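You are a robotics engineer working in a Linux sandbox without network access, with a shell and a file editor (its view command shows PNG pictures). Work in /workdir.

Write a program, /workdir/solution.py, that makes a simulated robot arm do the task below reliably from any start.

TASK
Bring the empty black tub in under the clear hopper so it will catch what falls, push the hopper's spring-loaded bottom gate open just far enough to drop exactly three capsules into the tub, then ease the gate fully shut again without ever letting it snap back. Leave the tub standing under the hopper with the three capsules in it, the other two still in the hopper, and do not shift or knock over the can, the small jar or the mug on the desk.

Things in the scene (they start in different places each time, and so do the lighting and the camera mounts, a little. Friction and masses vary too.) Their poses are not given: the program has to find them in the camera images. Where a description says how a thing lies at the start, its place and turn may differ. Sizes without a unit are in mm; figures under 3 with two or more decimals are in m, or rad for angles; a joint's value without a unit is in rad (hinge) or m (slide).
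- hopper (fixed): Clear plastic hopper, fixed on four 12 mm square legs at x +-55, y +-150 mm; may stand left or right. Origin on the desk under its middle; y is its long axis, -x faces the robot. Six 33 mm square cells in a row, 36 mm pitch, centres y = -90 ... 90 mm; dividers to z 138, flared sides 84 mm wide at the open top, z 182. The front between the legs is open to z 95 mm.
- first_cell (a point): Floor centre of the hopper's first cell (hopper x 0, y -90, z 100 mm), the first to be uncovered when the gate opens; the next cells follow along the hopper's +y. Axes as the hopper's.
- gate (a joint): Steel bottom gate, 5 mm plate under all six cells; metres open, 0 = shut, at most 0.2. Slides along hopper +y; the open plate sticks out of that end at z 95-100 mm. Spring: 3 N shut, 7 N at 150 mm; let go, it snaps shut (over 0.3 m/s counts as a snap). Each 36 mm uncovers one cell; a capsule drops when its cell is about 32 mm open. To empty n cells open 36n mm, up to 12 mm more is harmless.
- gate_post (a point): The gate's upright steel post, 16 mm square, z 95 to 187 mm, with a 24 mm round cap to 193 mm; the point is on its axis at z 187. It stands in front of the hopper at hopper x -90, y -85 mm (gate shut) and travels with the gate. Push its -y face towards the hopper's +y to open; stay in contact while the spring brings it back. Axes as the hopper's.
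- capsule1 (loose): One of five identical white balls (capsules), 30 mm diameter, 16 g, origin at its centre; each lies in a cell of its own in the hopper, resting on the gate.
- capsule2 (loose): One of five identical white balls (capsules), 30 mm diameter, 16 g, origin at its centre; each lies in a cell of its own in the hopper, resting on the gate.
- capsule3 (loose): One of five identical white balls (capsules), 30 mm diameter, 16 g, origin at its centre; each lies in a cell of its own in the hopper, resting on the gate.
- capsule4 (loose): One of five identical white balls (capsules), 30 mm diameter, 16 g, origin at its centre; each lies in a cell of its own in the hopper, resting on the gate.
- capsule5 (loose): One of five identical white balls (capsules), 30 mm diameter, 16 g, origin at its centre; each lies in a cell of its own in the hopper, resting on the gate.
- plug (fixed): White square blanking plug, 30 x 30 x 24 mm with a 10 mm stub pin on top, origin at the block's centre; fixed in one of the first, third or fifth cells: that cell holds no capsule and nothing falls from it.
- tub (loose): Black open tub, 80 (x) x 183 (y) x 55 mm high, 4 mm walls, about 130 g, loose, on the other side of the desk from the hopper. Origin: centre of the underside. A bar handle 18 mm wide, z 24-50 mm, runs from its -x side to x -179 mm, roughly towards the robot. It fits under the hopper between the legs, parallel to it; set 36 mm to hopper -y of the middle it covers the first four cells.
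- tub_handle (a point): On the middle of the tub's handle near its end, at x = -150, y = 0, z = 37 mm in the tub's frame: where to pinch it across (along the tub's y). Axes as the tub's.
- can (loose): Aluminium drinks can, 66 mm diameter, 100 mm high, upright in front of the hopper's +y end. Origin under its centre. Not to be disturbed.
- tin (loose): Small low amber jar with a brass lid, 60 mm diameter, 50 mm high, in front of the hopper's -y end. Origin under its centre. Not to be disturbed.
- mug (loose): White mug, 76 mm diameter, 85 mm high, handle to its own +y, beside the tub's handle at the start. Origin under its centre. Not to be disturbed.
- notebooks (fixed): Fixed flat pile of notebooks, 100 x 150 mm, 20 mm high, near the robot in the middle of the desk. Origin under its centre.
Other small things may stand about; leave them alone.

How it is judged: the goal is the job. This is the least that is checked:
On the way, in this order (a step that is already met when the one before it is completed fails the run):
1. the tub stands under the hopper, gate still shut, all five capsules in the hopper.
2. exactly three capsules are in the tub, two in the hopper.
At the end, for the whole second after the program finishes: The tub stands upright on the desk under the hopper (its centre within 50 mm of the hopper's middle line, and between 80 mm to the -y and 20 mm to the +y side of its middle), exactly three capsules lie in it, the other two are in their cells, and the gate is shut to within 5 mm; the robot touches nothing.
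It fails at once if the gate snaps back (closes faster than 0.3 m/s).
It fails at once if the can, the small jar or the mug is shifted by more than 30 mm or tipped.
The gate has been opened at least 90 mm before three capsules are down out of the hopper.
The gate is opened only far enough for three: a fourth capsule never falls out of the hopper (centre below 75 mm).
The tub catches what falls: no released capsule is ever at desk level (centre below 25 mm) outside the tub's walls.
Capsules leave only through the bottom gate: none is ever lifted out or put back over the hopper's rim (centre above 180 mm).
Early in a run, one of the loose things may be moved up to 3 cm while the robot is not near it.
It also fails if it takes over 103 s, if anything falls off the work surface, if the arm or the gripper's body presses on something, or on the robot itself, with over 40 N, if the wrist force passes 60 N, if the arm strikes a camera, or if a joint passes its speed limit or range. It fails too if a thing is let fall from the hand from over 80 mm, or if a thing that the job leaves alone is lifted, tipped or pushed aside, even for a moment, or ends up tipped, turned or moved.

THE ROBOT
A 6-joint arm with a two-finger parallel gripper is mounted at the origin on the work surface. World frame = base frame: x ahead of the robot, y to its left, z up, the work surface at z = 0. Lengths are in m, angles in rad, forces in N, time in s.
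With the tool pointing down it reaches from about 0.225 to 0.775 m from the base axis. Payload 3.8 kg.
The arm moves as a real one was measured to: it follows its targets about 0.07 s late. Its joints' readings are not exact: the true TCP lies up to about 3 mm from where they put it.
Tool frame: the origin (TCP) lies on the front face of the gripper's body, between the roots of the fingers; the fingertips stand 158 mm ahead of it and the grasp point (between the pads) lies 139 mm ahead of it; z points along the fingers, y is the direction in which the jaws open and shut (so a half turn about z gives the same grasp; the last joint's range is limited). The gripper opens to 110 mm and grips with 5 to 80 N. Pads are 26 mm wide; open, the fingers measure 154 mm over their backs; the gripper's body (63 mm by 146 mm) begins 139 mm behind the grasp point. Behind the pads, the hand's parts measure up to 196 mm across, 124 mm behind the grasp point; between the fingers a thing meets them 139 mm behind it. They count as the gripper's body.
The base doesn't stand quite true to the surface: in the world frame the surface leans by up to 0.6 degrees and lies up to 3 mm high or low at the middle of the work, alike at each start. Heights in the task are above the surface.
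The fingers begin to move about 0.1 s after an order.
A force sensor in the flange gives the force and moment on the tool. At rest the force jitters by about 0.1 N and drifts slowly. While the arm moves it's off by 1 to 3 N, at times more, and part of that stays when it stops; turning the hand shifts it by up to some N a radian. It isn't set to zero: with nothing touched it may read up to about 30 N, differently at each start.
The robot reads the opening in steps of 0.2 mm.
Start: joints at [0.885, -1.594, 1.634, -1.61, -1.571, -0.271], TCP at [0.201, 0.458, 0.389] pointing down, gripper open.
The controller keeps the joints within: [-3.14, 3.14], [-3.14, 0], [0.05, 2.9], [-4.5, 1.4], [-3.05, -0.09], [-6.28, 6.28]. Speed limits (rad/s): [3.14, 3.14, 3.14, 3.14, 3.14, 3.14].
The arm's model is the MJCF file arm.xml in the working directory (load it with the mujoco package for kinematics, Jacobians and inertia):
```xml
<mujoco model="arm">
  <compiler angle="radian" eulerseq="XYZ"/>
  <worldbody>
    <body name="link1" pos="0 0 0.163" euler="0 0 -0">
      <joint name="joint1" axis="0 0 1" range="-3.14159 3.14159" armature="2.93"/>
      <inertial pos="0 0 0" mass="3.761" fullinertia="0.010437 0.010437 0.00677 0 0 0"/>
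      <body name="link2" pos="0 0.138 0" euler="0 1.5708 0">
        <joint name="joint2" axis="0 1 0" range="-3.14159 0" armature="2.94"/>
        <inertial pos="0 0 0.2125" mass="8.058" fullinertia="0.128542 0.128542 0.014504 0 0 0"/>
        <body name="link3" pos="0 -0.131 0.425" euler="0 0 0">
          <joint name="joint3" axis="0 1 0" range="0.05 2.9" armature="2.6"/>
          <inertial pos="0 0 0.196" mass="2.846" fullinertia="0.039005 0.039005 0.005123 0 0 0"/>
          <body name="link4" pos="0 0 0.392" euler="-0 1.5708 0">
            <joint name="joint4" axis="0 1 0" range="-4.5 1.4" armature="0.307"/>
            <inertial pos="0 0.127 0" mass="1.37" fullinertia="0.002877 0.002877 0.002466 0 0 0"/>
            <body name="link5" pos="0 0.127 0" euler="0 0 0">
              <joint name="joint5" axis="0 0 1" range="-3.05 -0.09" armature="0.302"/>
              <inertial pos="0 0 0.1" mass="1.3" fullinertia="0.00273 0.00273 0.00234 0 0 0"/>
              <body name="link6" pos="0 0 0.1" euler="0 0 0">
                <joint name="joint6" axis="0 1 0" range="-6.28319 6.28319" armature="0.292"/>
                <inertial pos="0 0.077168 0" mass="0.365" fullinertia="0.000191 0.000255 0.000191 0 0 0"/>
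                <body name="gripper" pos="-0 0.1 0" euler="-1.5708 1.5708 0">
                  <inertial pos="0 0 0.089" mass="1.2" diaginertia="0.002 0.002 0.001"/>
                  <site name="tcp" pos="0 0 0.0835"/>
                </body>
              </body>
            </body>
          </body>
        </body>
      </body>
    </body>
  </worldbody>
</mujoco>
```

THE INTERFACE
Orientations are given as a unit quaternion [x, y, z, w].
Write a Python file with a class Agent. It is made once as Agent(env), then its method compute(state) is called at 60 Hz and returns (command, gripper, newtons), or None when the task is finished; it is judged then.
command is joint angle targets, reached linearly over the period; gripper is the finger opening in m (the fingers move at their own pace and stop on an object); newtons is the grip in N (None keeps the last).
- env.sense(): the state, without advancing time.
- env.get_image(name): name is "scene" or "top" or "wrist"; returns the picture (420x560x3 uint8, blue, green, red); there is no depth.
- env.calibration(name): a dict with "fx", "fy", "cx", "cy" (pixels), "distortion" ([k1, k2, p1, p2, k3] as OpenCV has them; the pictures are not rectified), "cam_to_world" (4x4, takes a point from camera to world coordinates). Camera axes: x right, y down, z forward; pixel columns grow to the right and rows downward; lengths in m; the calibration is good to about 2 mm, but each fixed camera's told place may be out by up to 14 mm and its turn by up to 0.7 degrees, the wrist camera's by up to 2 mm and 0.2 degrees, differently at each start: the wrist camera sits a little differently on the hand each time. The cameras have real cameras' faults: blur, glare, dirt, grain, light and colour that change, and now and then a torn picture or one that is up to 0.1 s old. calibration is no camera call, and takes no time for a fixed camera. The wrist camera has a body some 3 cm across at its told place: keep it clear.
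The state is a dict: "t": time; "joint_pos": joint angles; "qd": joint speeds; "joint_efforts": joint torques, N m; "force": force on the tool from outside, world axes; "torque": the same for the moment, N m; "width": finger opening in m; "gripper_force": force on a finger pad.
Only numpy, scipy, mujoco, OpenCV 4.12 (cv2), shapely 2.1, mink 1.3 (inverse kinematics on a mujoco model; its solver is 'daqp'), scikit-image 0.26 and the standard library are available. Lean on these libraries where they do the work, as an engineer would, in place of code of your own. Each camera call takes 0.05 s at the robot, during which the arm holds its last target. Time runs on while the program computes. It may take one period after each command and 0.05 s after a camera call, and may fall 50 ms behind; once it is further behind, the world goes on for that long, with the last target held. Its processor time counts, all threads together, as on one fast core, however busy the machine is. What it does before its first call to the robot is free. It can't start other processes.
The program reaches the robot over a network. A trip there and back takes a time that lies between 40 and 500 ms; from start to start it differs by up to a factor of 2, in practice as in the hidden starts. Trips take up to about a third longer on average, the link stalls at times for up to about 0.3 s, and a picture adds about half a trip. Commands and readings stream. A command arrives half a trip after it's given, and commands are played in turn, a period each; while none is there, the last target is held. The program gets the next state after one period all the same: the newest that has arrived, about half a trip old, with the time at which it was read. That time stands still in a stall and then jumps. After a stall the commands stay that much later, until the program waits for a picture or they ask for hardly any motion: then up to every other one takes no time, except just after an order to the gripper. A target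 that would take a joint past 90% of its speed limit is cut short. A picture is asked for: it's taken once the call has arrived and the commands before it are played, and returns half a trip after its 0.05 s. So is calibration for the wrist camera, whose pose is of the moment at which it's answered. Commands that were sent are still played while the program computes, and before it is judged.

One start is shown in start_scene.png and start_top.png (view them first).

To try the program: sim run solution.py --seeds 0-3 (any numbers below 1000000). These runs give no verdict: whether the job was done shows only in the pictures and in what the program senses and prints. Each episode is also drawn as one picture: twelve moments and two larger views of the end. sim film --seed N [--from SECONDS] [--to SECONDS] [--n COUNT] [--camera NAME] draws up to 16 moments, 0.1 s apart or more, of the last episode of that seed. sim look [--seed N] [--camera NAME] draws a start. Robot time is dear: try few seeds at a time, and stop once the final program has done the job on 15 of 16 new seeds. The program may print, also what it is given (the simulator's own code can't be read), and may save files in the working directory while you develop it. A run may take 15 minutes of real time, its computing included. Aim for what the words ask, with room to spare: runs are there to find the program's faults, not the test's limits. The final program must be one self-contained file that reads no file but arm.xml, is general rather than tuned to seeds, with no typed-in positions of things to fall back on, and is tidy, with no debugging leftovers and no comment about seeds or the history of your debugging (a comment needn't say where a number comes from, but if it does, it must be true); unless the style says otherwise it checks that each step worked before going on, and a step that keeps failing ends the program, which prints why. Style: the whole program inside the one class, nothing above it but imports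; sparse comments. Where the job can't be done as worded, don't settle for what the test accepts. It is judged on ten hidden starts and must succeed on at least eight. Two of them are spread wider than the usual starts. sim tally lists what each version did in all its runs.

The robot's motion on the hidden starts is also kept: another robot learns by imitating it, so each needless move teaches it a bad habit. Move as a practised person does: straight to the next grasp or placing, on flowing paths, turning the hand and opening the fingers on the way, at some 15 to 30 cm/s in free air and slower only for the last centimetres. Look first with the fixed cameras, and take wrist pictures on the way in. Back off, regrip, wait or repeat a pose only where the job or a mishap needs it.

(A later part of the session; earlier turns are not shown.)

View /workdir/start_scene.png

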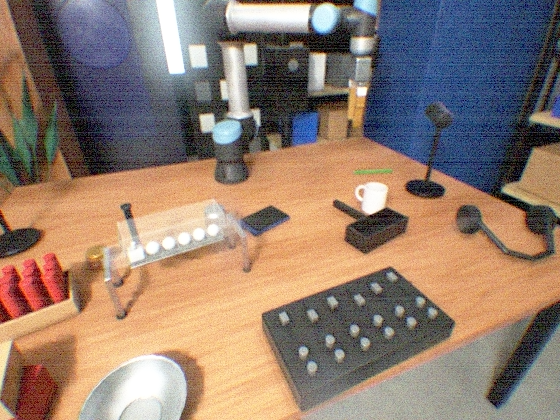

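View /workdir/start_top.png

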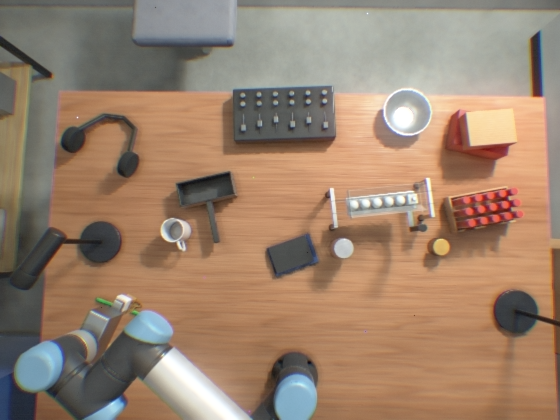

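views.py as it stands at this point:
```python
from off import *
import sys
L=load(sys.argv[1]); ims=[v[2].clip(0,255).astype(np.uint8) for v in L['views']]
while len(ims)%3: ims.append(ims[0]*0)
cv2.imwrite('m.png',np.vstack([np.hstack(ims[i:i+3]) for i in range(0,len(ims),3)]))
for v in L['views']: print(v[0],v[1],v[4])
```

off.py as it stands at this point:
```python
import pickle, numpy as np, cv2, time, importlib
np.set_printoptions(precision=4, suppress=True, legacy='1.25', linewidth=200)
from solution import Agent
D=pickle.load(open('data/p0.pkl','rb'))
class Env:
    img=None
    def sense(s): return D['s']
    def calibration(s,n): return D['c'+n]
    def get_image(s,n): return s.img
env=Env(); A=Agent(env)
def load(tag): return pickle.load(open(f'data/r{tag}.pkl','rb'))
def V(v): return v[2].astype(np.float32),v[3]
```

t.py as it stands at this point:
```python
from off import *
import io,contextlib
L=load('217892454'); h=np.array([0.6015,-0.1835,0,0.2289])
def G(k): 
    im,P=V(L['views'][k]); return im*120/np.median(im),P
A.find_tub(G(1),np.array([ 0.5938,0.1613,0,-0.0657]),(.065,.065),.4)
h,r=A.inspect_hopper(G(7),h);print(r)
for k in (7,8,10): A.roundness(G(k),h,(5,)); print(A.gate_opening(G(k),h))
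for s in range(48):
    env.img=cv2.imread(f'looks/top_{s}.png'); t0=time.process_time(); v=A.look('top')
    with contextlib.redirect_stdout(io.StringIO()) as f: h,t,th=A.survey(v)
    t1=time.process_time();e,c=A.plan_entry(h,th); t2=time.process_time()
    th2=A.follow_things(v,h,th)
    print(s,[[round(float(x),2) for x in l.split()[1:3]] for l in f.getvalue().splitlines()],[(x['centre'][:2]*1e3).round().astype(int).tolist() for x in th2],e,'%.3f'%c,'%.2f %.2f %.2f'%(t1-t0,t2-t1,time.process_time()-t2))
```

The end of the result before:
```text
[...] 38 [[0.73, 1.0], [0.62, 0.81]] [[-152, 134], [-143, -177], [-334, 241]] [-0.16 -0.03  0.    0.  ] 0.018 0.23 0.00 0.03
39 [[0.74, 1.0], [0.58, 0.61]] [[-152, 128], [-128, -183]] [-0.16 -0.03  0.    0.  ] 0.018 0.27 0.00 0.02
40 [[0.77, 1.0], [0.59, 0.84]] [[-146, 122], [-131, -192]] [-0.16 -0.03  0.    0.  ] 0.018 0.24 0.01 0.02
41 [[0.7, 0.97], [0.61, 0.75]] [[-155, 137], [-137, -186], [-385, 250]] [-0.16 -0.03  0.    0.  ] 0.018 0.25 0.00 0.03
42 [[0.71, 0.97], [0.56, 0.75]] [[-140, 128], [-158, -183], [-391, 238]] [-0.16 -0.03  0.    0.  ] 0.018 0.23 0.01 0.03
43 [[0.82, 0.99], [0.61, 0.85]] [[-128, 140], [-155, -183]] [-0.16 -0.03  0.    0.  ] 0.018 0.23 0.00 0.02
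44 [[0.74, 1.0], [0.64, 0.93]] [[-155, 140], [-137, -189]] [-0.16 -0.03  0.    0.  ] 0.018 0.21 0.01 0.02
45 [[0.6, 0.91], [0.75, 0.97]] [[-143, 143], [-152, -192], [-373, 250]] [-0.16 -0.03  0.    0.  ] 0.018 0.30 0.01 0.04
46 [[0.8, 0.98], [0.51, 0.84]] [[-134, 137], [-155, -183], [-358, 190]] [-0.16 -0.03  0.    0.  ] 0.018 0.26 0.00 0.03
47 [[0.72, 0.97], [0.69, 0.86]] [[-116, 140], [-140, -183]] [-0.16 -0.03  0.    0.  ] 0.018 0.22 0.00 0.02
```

```bash
cd /workdir; cat solution.py dbg_tail.py > dev.py; sim run dev.py --seeds 0,11,13,23
```

```text
seed 0: ran (21.92 s, 0.24 s of it while the program computed)
  peaks (forces smoothed over 0.04 s; joint_speed as a share of its limit): {'wrist_N': 6.54, 'joint_speed': 0.28}
  printed:
    TAG 218332766
    hopper 0.7234780788421631 0.9375 [ 0.6903  0.2241  0.     -0.2483]
    tub 0.7062060236930847 0.95 [ 0.6634 -0.2839  0.      0.0089]
    tub 0.7155597805976868 0.94 [ 0.6435 -0.2856  0.      0.0038]
    hopper 0.7379734516143799 0.9305555555555556 [ 0.6907  0.224   0.     -0.2484]
    tub 0.631733775138855 0.92 [ 0.519   0.2369  0.212  -0.2529]
    hopper 0.4632725715637207 0.5138888888888888 [ 0.6808  0.2248  0.     -0.2362]
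    round [17.9138 23.966  20.606  19.9537  9.8946  9.4068]
    round [ 1.1546  4.2818  8.7494 12.3919  6.0799  5.4973]
    round [-6.3787  4.2274  8.6379 11.0883  5.0231  5.4295]
    round [16.872  24.1708 22.8012 20.542   9.5746  8.972 ]
    final 6 -0.0050000000000000044 0.013581772383863377 0.013428181283406213
    round [16.2492 23.1963 21.925  20.0336 10.117   9.1842]
    final 6 -0.0050000000000000044 0.013581772383863377 0.013428181283406213
    round [16.1837 23.389  21.6547 19.9938  9.9954  9.1822]
    final 6 -0.0050000000000000044 0.013581772383863377 0.013428181283406213
    Stopped: 6 capsules are left in the hopper and the gate is -5 mm open.
seed 11: ran (27.52 s, 0.3 s of it while the program computed)
  peaks (forces smoothed over 0.04 s; joint_speed as a share of its limit): {'wrist_N': 7.17, 'joint_speed': 0.25}
  printed:
    TAG 218332578
    hopper 0.5483627915382385 0.5763888888888888 [ 0.5506  0.2862  0.     -0.2325]
    tub 0.7228038907051086 0.97 [ 0.5881 -0.2992  0.     -0.5059]
    tub 0.6542607545852661 0.79 [ 0.6063 -0.3018  0.     -0.5279]
    hopper 0.46969306468963623 0.5763888888888888 [ 0.5504  0.2863  0.     -0.2367]
    tub 0.7549509406089783 1.0 [ 0.3815  0.2908  0.212  -0.1414]
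    hopper 0.6886878609657288 0.9375 [ 0.5499  0.2892  0.     -0.232 ]
    round [20.0681 56.8633 61.8011 47.6843 56.315  48.002 ]
    hopper 0.6864778995513916 0.9305555555555556 [ 0.5501  0.2894  0.     -0.2262]
    round [22.7909 51.7984 57.4198 46.1046 54.8836 51.6388]
    round [-4.9799 -9.3807 -6.7694 66.1913 55.3536 48.3761]
    round [  6.596  -12.0706   1.5597  -2.1427  63.197   53.5195]
    round [20.0021  1.5022  3.4287  7.3147 56.644  51.9326]
    final 2 -8.673617379884035e-18 0.019216452575889206 0.01877225120932438
    Done: three capsules let out over the tub, two left in the hopper, gate shut.
seed 13: ran (18.71 s, 0.19 s of it while the program computed)
  peaks (forces smoothed over 0.04 s; joint_speed as a share of its limit): {'wrist_N': 6.09, 'joint_speed': 0.35}
  printed:
    TAG 218332463
    hopper 0.7726713418960571 1.0 [ 0.5708 -0.0732  0.     -0.1158]
    tub 0.6165773868560791 0.78 [ 0.6938  0.2262  0.     -0.2481]
    tub 0.6001818776130676 0.95 [ 0.6796  0.2094  0.     -0.2273]
    hopper 0.7838142514228821 1.0 [ 0.5708 -0.0733  0.     -0.1151]
    tub 0.5512753129005432 0.9 [ 0.4028 -0.0932  0.212  -0.1191]
    hopper 0.7178386449813843 0.9444444444444444 [ 0.5557 -0.0843  0.     -0.1146]
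    round [47.1165 71.4086 69.2658 66.6126  6.3297 45.9629]
    round [ 7.5129 20.916  33.9226 64.5265 24.3063 58.1368]
    round [ 9.1664 -0.4083  1.2487 64.1908  8.3252 49.7502]
    final 2 -8.673617379884035e-18 0.019563343862036897 0.019660786542941372
    Done: three capsules let out over the tub, two left in the hopper, gate shut.
seed 23: ran (14.97 s, 0.18 s of it while the program computed)
  peaks (forces smoothed over 0.04 s; joint_speed as a share of its limit): {'wrist_N': 10.34, 'joint_speed': 0.26}
  printed:
    TAG 218332242
    hopper 0.7444407343864441 1.0 [ 0.577   0.3017  0.     -0.2105]
    tub 0.5735849142074585 0.95 [ 0.6343 -0.2726  0.     -0.3477]
    tub 0.6386547088623047 0.69 [ 0.642  -0.2595  0.     -0.3103]
    hopper 0.7442237734794617 1.0 [ 0.5771  0.3016  0.     -0.2097]
    tub 0.6225138902664185 1.0 [ 0.4115  0.3088  0.212  -0.0561]
    Stopped: the tub did not meet the desk.
seed 0 drawn, picture: /workdir/pics/film_7_0.png
seed 11 drawn, picture: /workdir/pics/film_7_11.png
seed 13 drawn, picture: /workdir/pics/film_7_13.png
seed 23 drawn, picture: /workdir/pics/film_7_23.png
4 run
```

```bash
cd /workdir; python views.py 218332766; cp m.png m0.png; python views.py 218332578; cat > tr.py <<'E'
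from off import *
import sys
L=load(sys.argv[1]); a,b,n=float(sys.argv[2]),float(sys.argv[3]),int(sys.argv[4])
for st,hand,op,q in [x for x in L['st'] if a<x[0]['t']<b][::n]:
    T=A.tcp(st['joint_pos']); g=T[:3,3]+.139*T[:3,2]
    print('%.2f'%st['t'],hand,g,(T[:3,:3].T@st['force']).round(1),(T[:3,:3].T@st['torque']).round(2),'%.4f'%st['width'],'%.1f'%st['gripper_force'])
E
python tr.py 218332242 9 20 6
```

View /workdir/m0.png

View /workdir/m.png

View /workdir/pics/film_7_0.png

```text
top 0.2583 [0.2015 0.4576 0.2499 1.156 ]
wrist 4.2417 [ 0.5584 -0.2849  0.25    0.0089]
top 5.9167 [ 0.4935 -0.2862  0.047   0.0038]
top 9.4 [ 0.3626  0.2695  0.259  -0.2483]
wrist 13.5917 [ 0.5657  0.1767  0.25   -0.2438]
wrist 16.5417 [ 0.603   0.2863  0.187  -0.2362]
wrist 17.275 [ 0.6047  0.2931  0.187  -0.2362]
wrist 20.1583 [ 0.5672  0.1801  0.25   -0.2362]
wrist 20.3667 [ 0.5672  0.1801  0.25   -0.2362]
wrist 20.5667 [ 0.5672  0.1801  0.25   -0.2362]
top 0.3583 [0.2015 0.4576 0.2499 1.156 ]
wrist 4.1667 [ 0.4962 -0.2484  0.25   -0.5059]
top 5.85 [ 0.4767 -0.2263  0.047  -0.5279]
top 9.4333 [ 0.2524  0.311   0.259  -0.1431]
wrist 13.75 [ 0.456   0.2404  0.25   -0.2384]
wrist 18.8667 [ 0.4365  0.2441  0.25   -0.232 ]
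wrist 21.8583 [ 0.473   0.3556  0.187  -0.2262]
wrist 22.925 [ 0.4811  0.3907  0.187  -0.2262]
wrist 26.15 [ 0.437   0.2436  0.25   -0.2262]
9.01 [ 0.2612  0.3208  0.259  -0.0278] [0.2917 0.2522 0.2589] [11.7  0.5  3. ] [-0.03  0.09  0.45] 0.0156 60.0
9.12 [ 0.2611  0.321   0.259  -0.0277] [0.2799 0.2787 0.2589] [12.2  1.6  2.8] [-0.08  0.11  0.46] 0.0156 60.0
9.63 [ 0.261   0.3208  0.2588 -0.0272] [0.261  0.321  0.2589] [12.9  1.7  2.3] [-0.03  0.08  0.45] 0.0156 60.0
9.73 [ 0.2594  0.3188  0.2564 -0.0214] [0.261  0.321  0.2589] [12.9  1.6  2.6] [-0.03  0.1   0.45] 0.0156 60.0
9.84 [ 0.2561  0.3148  0.2465 -0.0092] [0.2609 0.3208 0.2587] [12.6  2.1  1.9] [-0.07  0.05  0.45] 0.0156 60.0
9.93 [ 0.2536  0.3117  0.2266 -0.0004] [0.2598 0.3193 0.2569] [12.8  2.9  1.3] [-0.12 -0.    0.46] 0.0156 60.0
10.03 [0.2531 0.3112 0.2007 0.0014] [0.2569 0.3157 0.2488] [12.9  2.2  0.3] [-0.02  0.07  0.46] 0.0156 60.0
10.14 [0.2531 0.3111 0.1737 0.0014] [0.2541 0.3122 0.229 ] [13.3  2.7  1.7] [0.06 0.14 0.45] 0.0156 60.0
10.23 [0.2531 0.3111 0.1467 0.0014] [0.2533 0.3113 0.2076] [11.8  2.8  0.4] [-0.02  0.08  0.45] 0.0156 60.0
10.34 [0.2531 0.3111 0.1205 0.0014] [0.2532 0.3112 0.1789] [12.6  2.5  3.3] [-0.01  0.09  0.46] 0.0156 60.0
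10.44 [0.2533 0.3111 0.0978 0.0013] [0.2531 0.3112 0.1518] [13.3  4.2  2.3] [-0.03  0.07  0.44] 0.0156 60.0
10.53 [ 0.256   0.3112  0.0823 -0.0017] [0.2531 0.3111 0.1275] [12.7  2.5  2.4] [-0.02  0.09  0.47] 0.0156 60.0
10.64 [ 0.2651  0.3112  0.0754 -0.0114] [0.253  0.311  0.1018] [12.9  3.4  4.3] [-0.03  0.13  0.45] 0.0156 60.0
10.73 [ 0.2795  0.3113  0.074  -0.027 ] [0.2546 0.311  0.0858] [13.8  2.8  3.9] [-0.02  0.27  0.45] 0.0156 60.0
10.83 [ 0.2953  0.3114  0.074  -0.0439] [0.2617 0.311  0.0766] [14.1  2.7  4.3] [-0.02  0.29  0.45] 0.0156 60.0
10.94 [ 0.3111  0.3114  0.074  -0.0609] [0.2763 0.3112 0.0739] [12.7  2.3  3.1] [-0.04  0.13  0.46] 0.0156 60.0
11.03 [ 0.3269  0.3115  0.074  -0.0779] [0.2907 0.3113 0.0739] [13.7  2.2  2.9] [-0.04  0.08  0.47] 0.0156 60.0
11.13 [ 0.3427  0.3116  0.074  -0.0949] [0.3066 0.3114 0.0739] [14.   0.7  3. ] [-0.03  0.08  0.49] 0.0156 60.0
11.24 [ 0.3582  0.3117  0.0738 -0.1115] [0.3237 0.3115 0.0739] [14.3  2.1  1.8] [-0.03  0.07  0.49] 0.0156 60.0
11.33 [ 0.3718  0.3117  0.0728 -0.1261] [0.3382 0.3115 0.0739] [14.8  1.4  1.5] [-0.03  0.08  0.47] 0.0156 60.0
11.43 [ 0.3827  0.3118  0.0706 -0.1378] [0.3538 0.3116 0.0738] [12.7  1.8  2.7] [-0.06  0.04  0.48] 0.0156 60.0
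11.53 [ 0.3923  0.3118  0.0678 -0.1479] [0.3681 0.3117 0.0731] [12.6  0.3  1.8] [-0.04 -0.02  0.49] 0.0156 60.0
11.63 [ 0.4018  0.3118  0.0648 -0.1579] [0.3798 0.3117 0.0712] [13.6  0.2  2.3] [-0.04  0.02  0.5 ] 0.0156 60.0
11.73 [ 0.4111  0.3119  0.0619 -0.1679] [0.3896 0.3118 0.0684] [13.9  0.4  2.2] [-0.04  0.07  0.48] 0.0156 60.0
11.83 [ 0.419   0.3119  0.0592 -0.1762] [0.399  0.3118 0.0655] [13.6  0.3  2. ] [-0.04  0.07  0.49] 0.0156 60.0
11.94 [ 0.423   0.3119  0.0568 -0.1805] [0.4092 0.3118 0.0624] [14.1 -0.4  2.7] [-0.04  0.05  0.49] 0.0156 60.0
12.04 [ 0.4238  0.3119  0.0547 -0.1813] [0.4174 0.3118 0.0595] [13.7  0.2  3. ] [-0.06 -0.04  0.49] 0.0156 60.0
12.13 [ 0.4238  0.3119  0.0528 -0.1813] [0.422  0.3118 0.0572] [13.7 -0.1  2.4] [-0.05 -0.05  0.49] 0.0156 60.0
12.23 [ 0.4238  0.3119  0.0509 -0.1813] [0.4236 0.3118 0.0551] [14.2 -0.4  2. ] [-0.05  0.03  0.49] 0.0156 60.0
12.33 [ 0.4238  0.3119  0.049  -0.1813] [0.4237 0.3118 0.0531] [13.4 -0.5  1.8] [-0.03  0.07  0.48] 0.0156 60.0
12.43 [ 0.4238  0.3119  0.047  -0.1813] [0.4237 0.3119 0.0513] [13.5 -0.6  1.9] [-0.03  0.08  0.48] 0.0156 60.0
12.53 [ 0.4238  0.3119  0.045  -0.1813] [0.4237 0.3119 0.0494] [14.  -0.4  1. ] [-0.07 -0.01  0.48] 0.0156 60.0
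12.62 [ 0.4238  0.3119  0.043  -0.1813] [0.4239 0.312  0.0479] [14.8 -0.8 -3. ] [-0.01  0.09  0.49] 0.0156 60.0
12.74 [ 0.4238  0.3119  0.041  -0.1813] [0.424  0.312  0.0457] [15.6 -0.7 -4.1] [-0.    0.11  0.49] 0.0156 60.0
12.78 [ 0.4238  0.3119  0.039  -0.1813] [0.4241 0.3121 0.0449] [15.8 -1.  -4.5] [-0.    0.12  0.51] 0.0156 60.0
12.78 [ 0.4238  0.3119  0.037  -0.1813] [0.4241 0.3121 0.0449] [15.8 -1.  -4.5] [-0.    0.12  0.51] 0.0156 60.0
13.03 [ 0.4238  0.3119  0.035  -0.1813] [0.4241 0.3121 0.0418] [16.5 -0.7 -5.3] [0.01 0.12 0.49] 0.0156 60.0
13.14 [ 0.4238  0.3119  0.033  -0.1813] [0.4242 0.3121 0.0413] [16.3 -0.5 -5.6] [0.04 0.1  0.5 ] 0.0156 60.0
13.23 [ 0.4238  0.3119  0.031  -0.1813] [0.4242 0.3121 0.0396] [16.1 -0.8 -6.4] [-0.03  0.11  0.48] 0.0156 60.0
13.33 [ 0.4238  0.3119  0.029  -0.1813] [0.4242 0.3122 0.0376] [16.8 -0.7 -7.4] [-0.01  0.11  0.49] 0.0156 60.0
```

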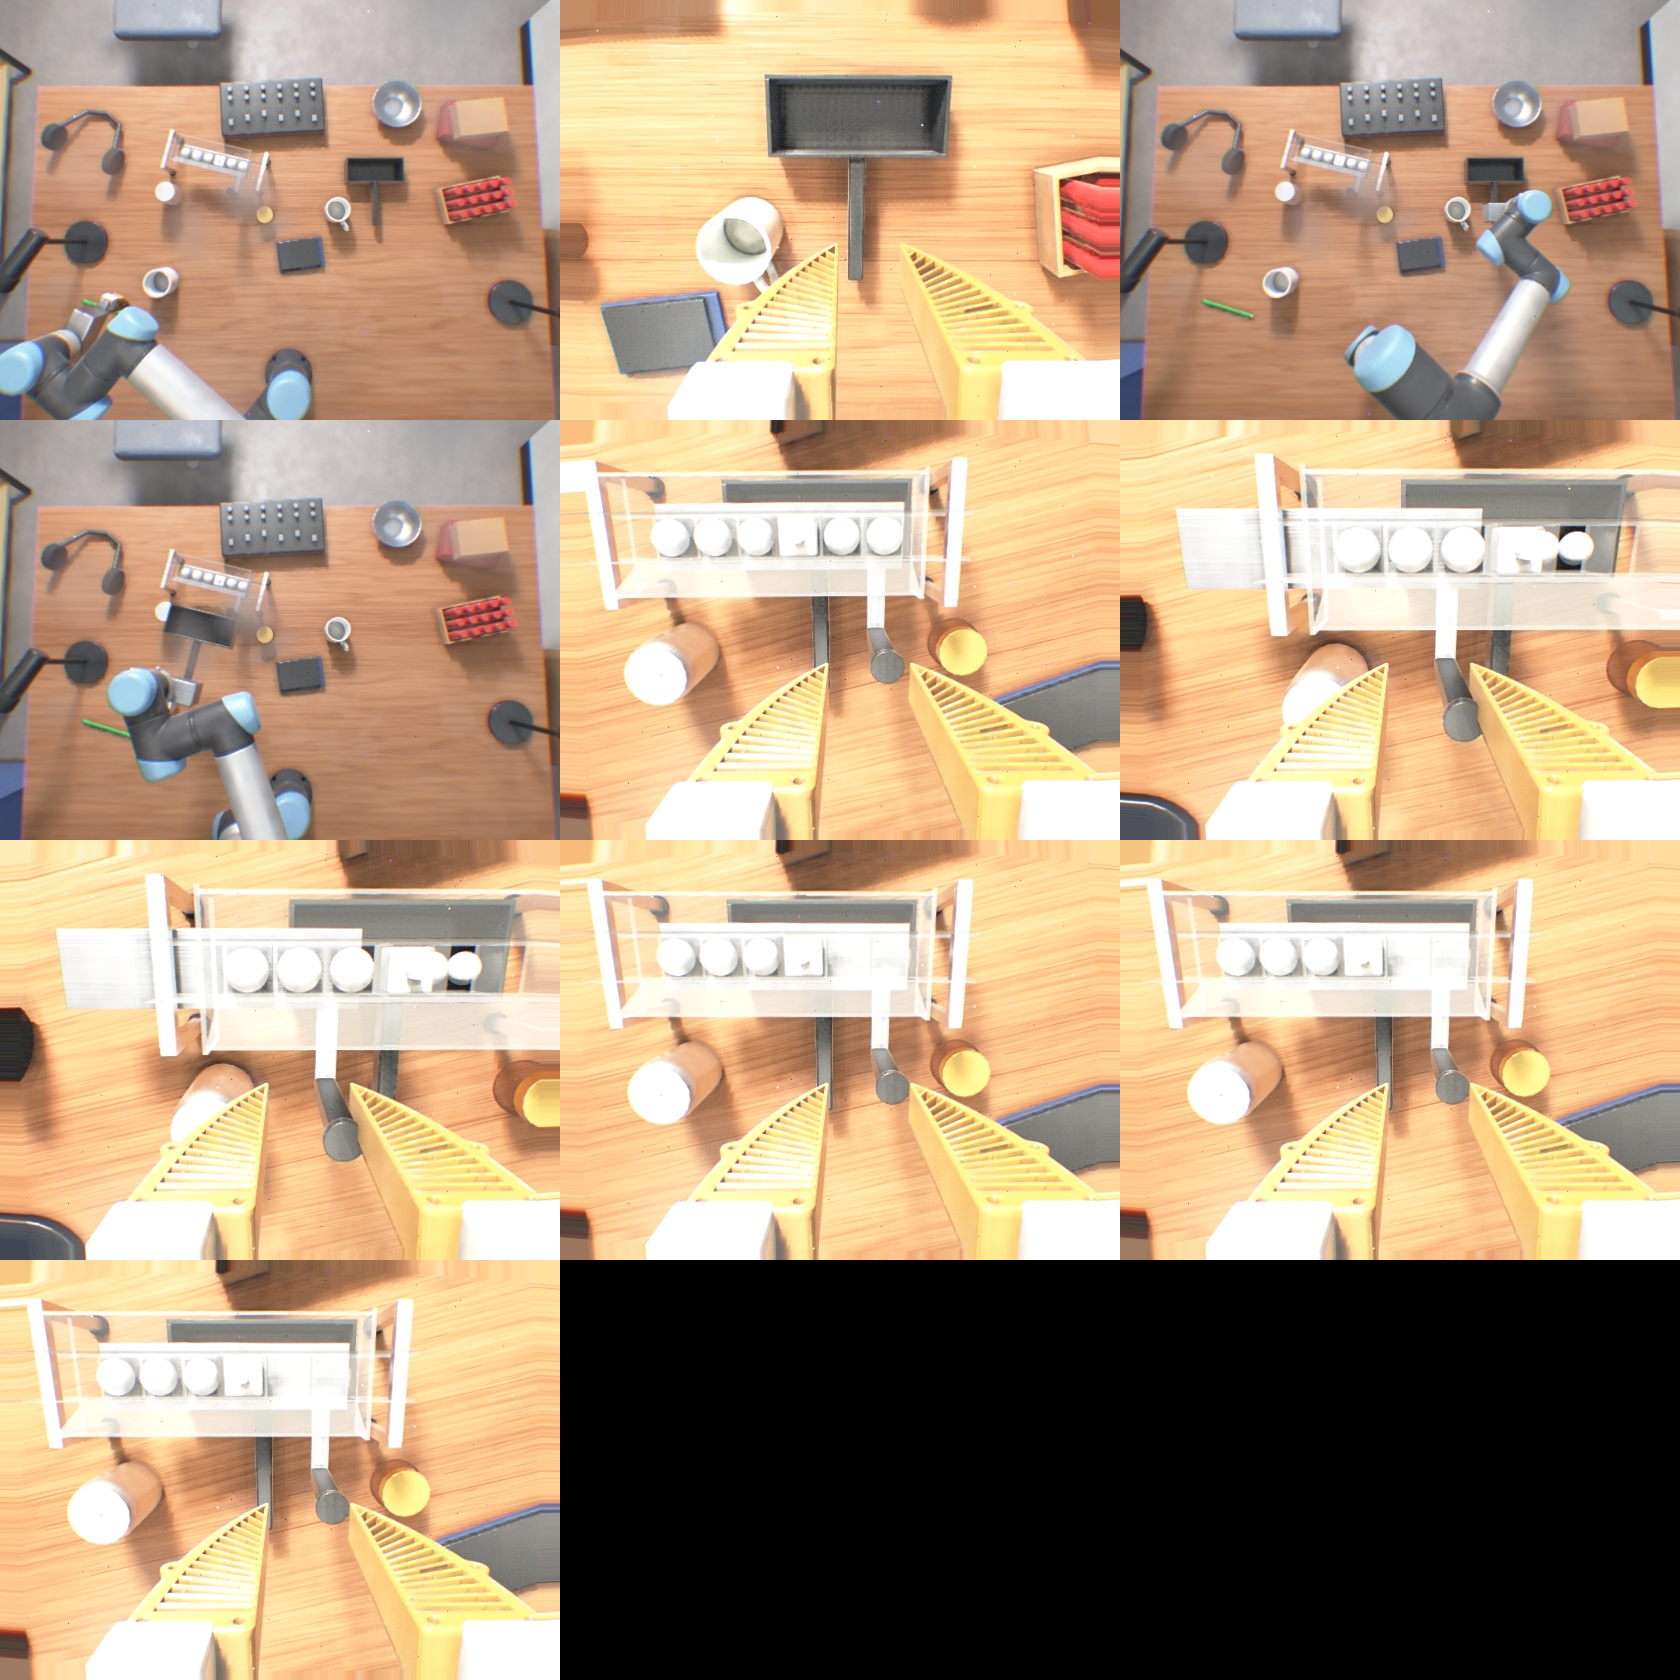

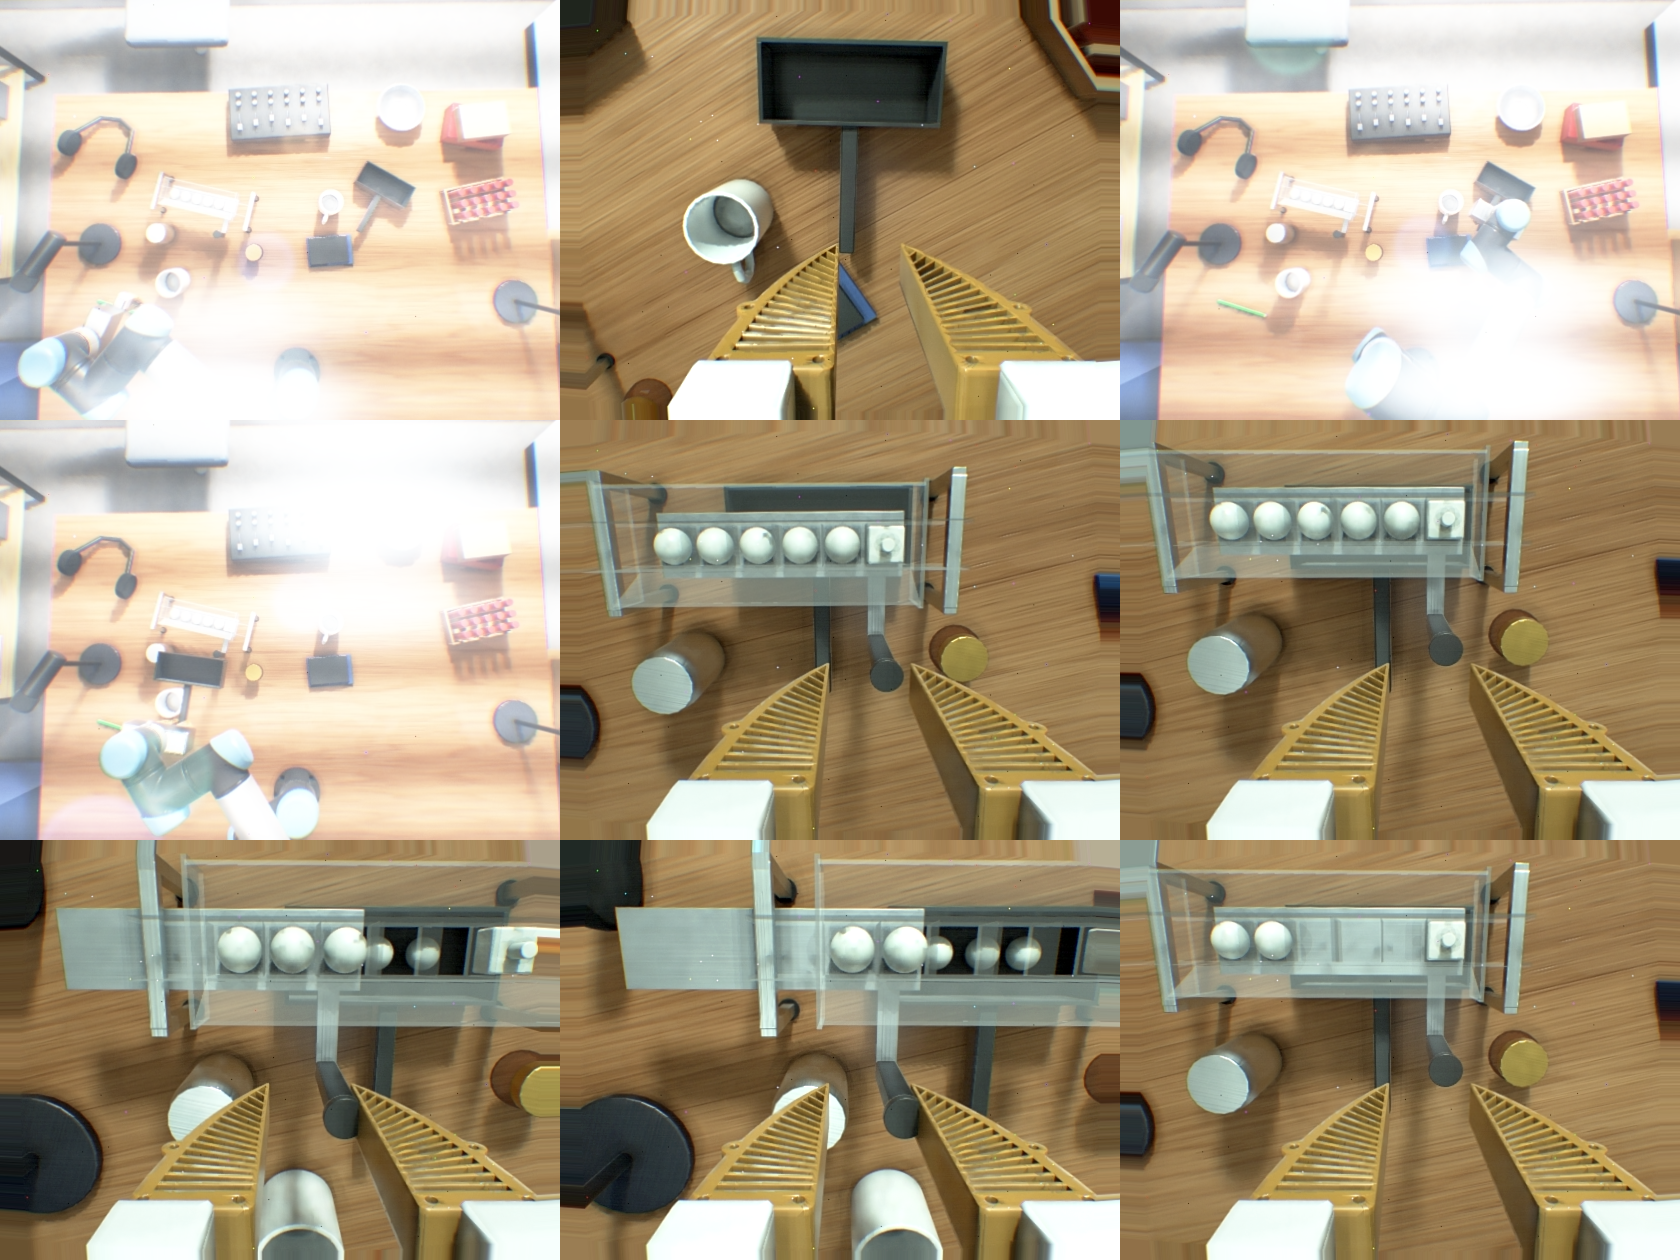

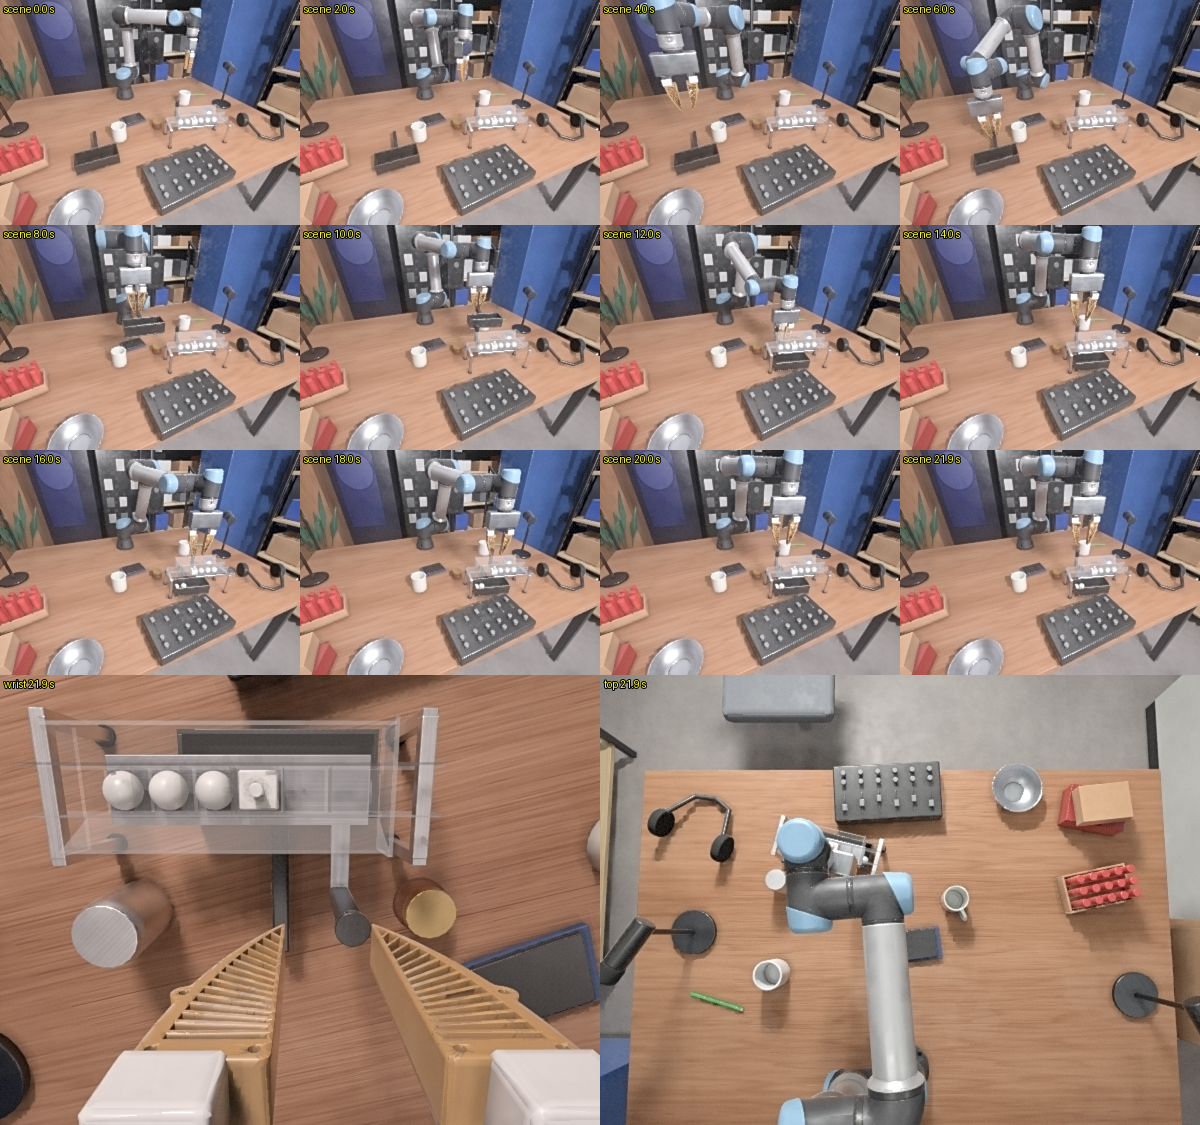

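```bash
cd /workdir; cat > t.py <<'E'
from off import *
out=[]
def pv(v,p,z,half,res=.001):
    o=A.plan_view(v,A.raised(p,z),half,res).clip(0,255).astype(np.uint8); return o
for tag,hop,tub in (('218332766',[0.6907,0.224,0,-0.2484],[0.519,0.2369,0.212,-0.2529]),('218332578',[0.5504,0.2863,0,-0.2367],[0.3815,0.2908,0.212,-0.1414]),('218332463',[0.5708,-0.0733,0,-0.1151],[0.4028,-0.0932,0.212,-0.1191])):
    L=load(tag); v=V(L['views'][3]); print(A.eye(v,np.zeros(4)),A.place(L['views'][3][4],-A.HANDLE))
    a=pv(v,hop,.114,(.2,.2),.0008); b=pv(v,tub,.055,(.2,.2),.0008)
    for y in A.CELLS: cv2.circle(a,(int(250+y/.0008),250),19,(0,200,0))
    for y in (-.15,.15): cv2.rectangle(a,(int(250+(y-.006)/.0008),250-76),(int(250+(y+.006)/.0008),250+76),(0,200,0))
    cv2.rectangle(b,(250-114,200),(250+114,300),(0,200,0))
    out.append(np.vstack([a,b]))
cv2.imwrite('m.png',np.hstack(out))
E
python t.py
```

View /workdir/m.png

```text
[0.4187 0.0115 1.2707] [ 0.508   0.2327  0.212  -0.2483]
[0.398  0.0141 1.2991] [ 0.4008  0.2897  0.212  -0.1431]
[0.4296 0.0224 1.2987] [ 0.3943 -0.1013  0.212  -0.1158]
```

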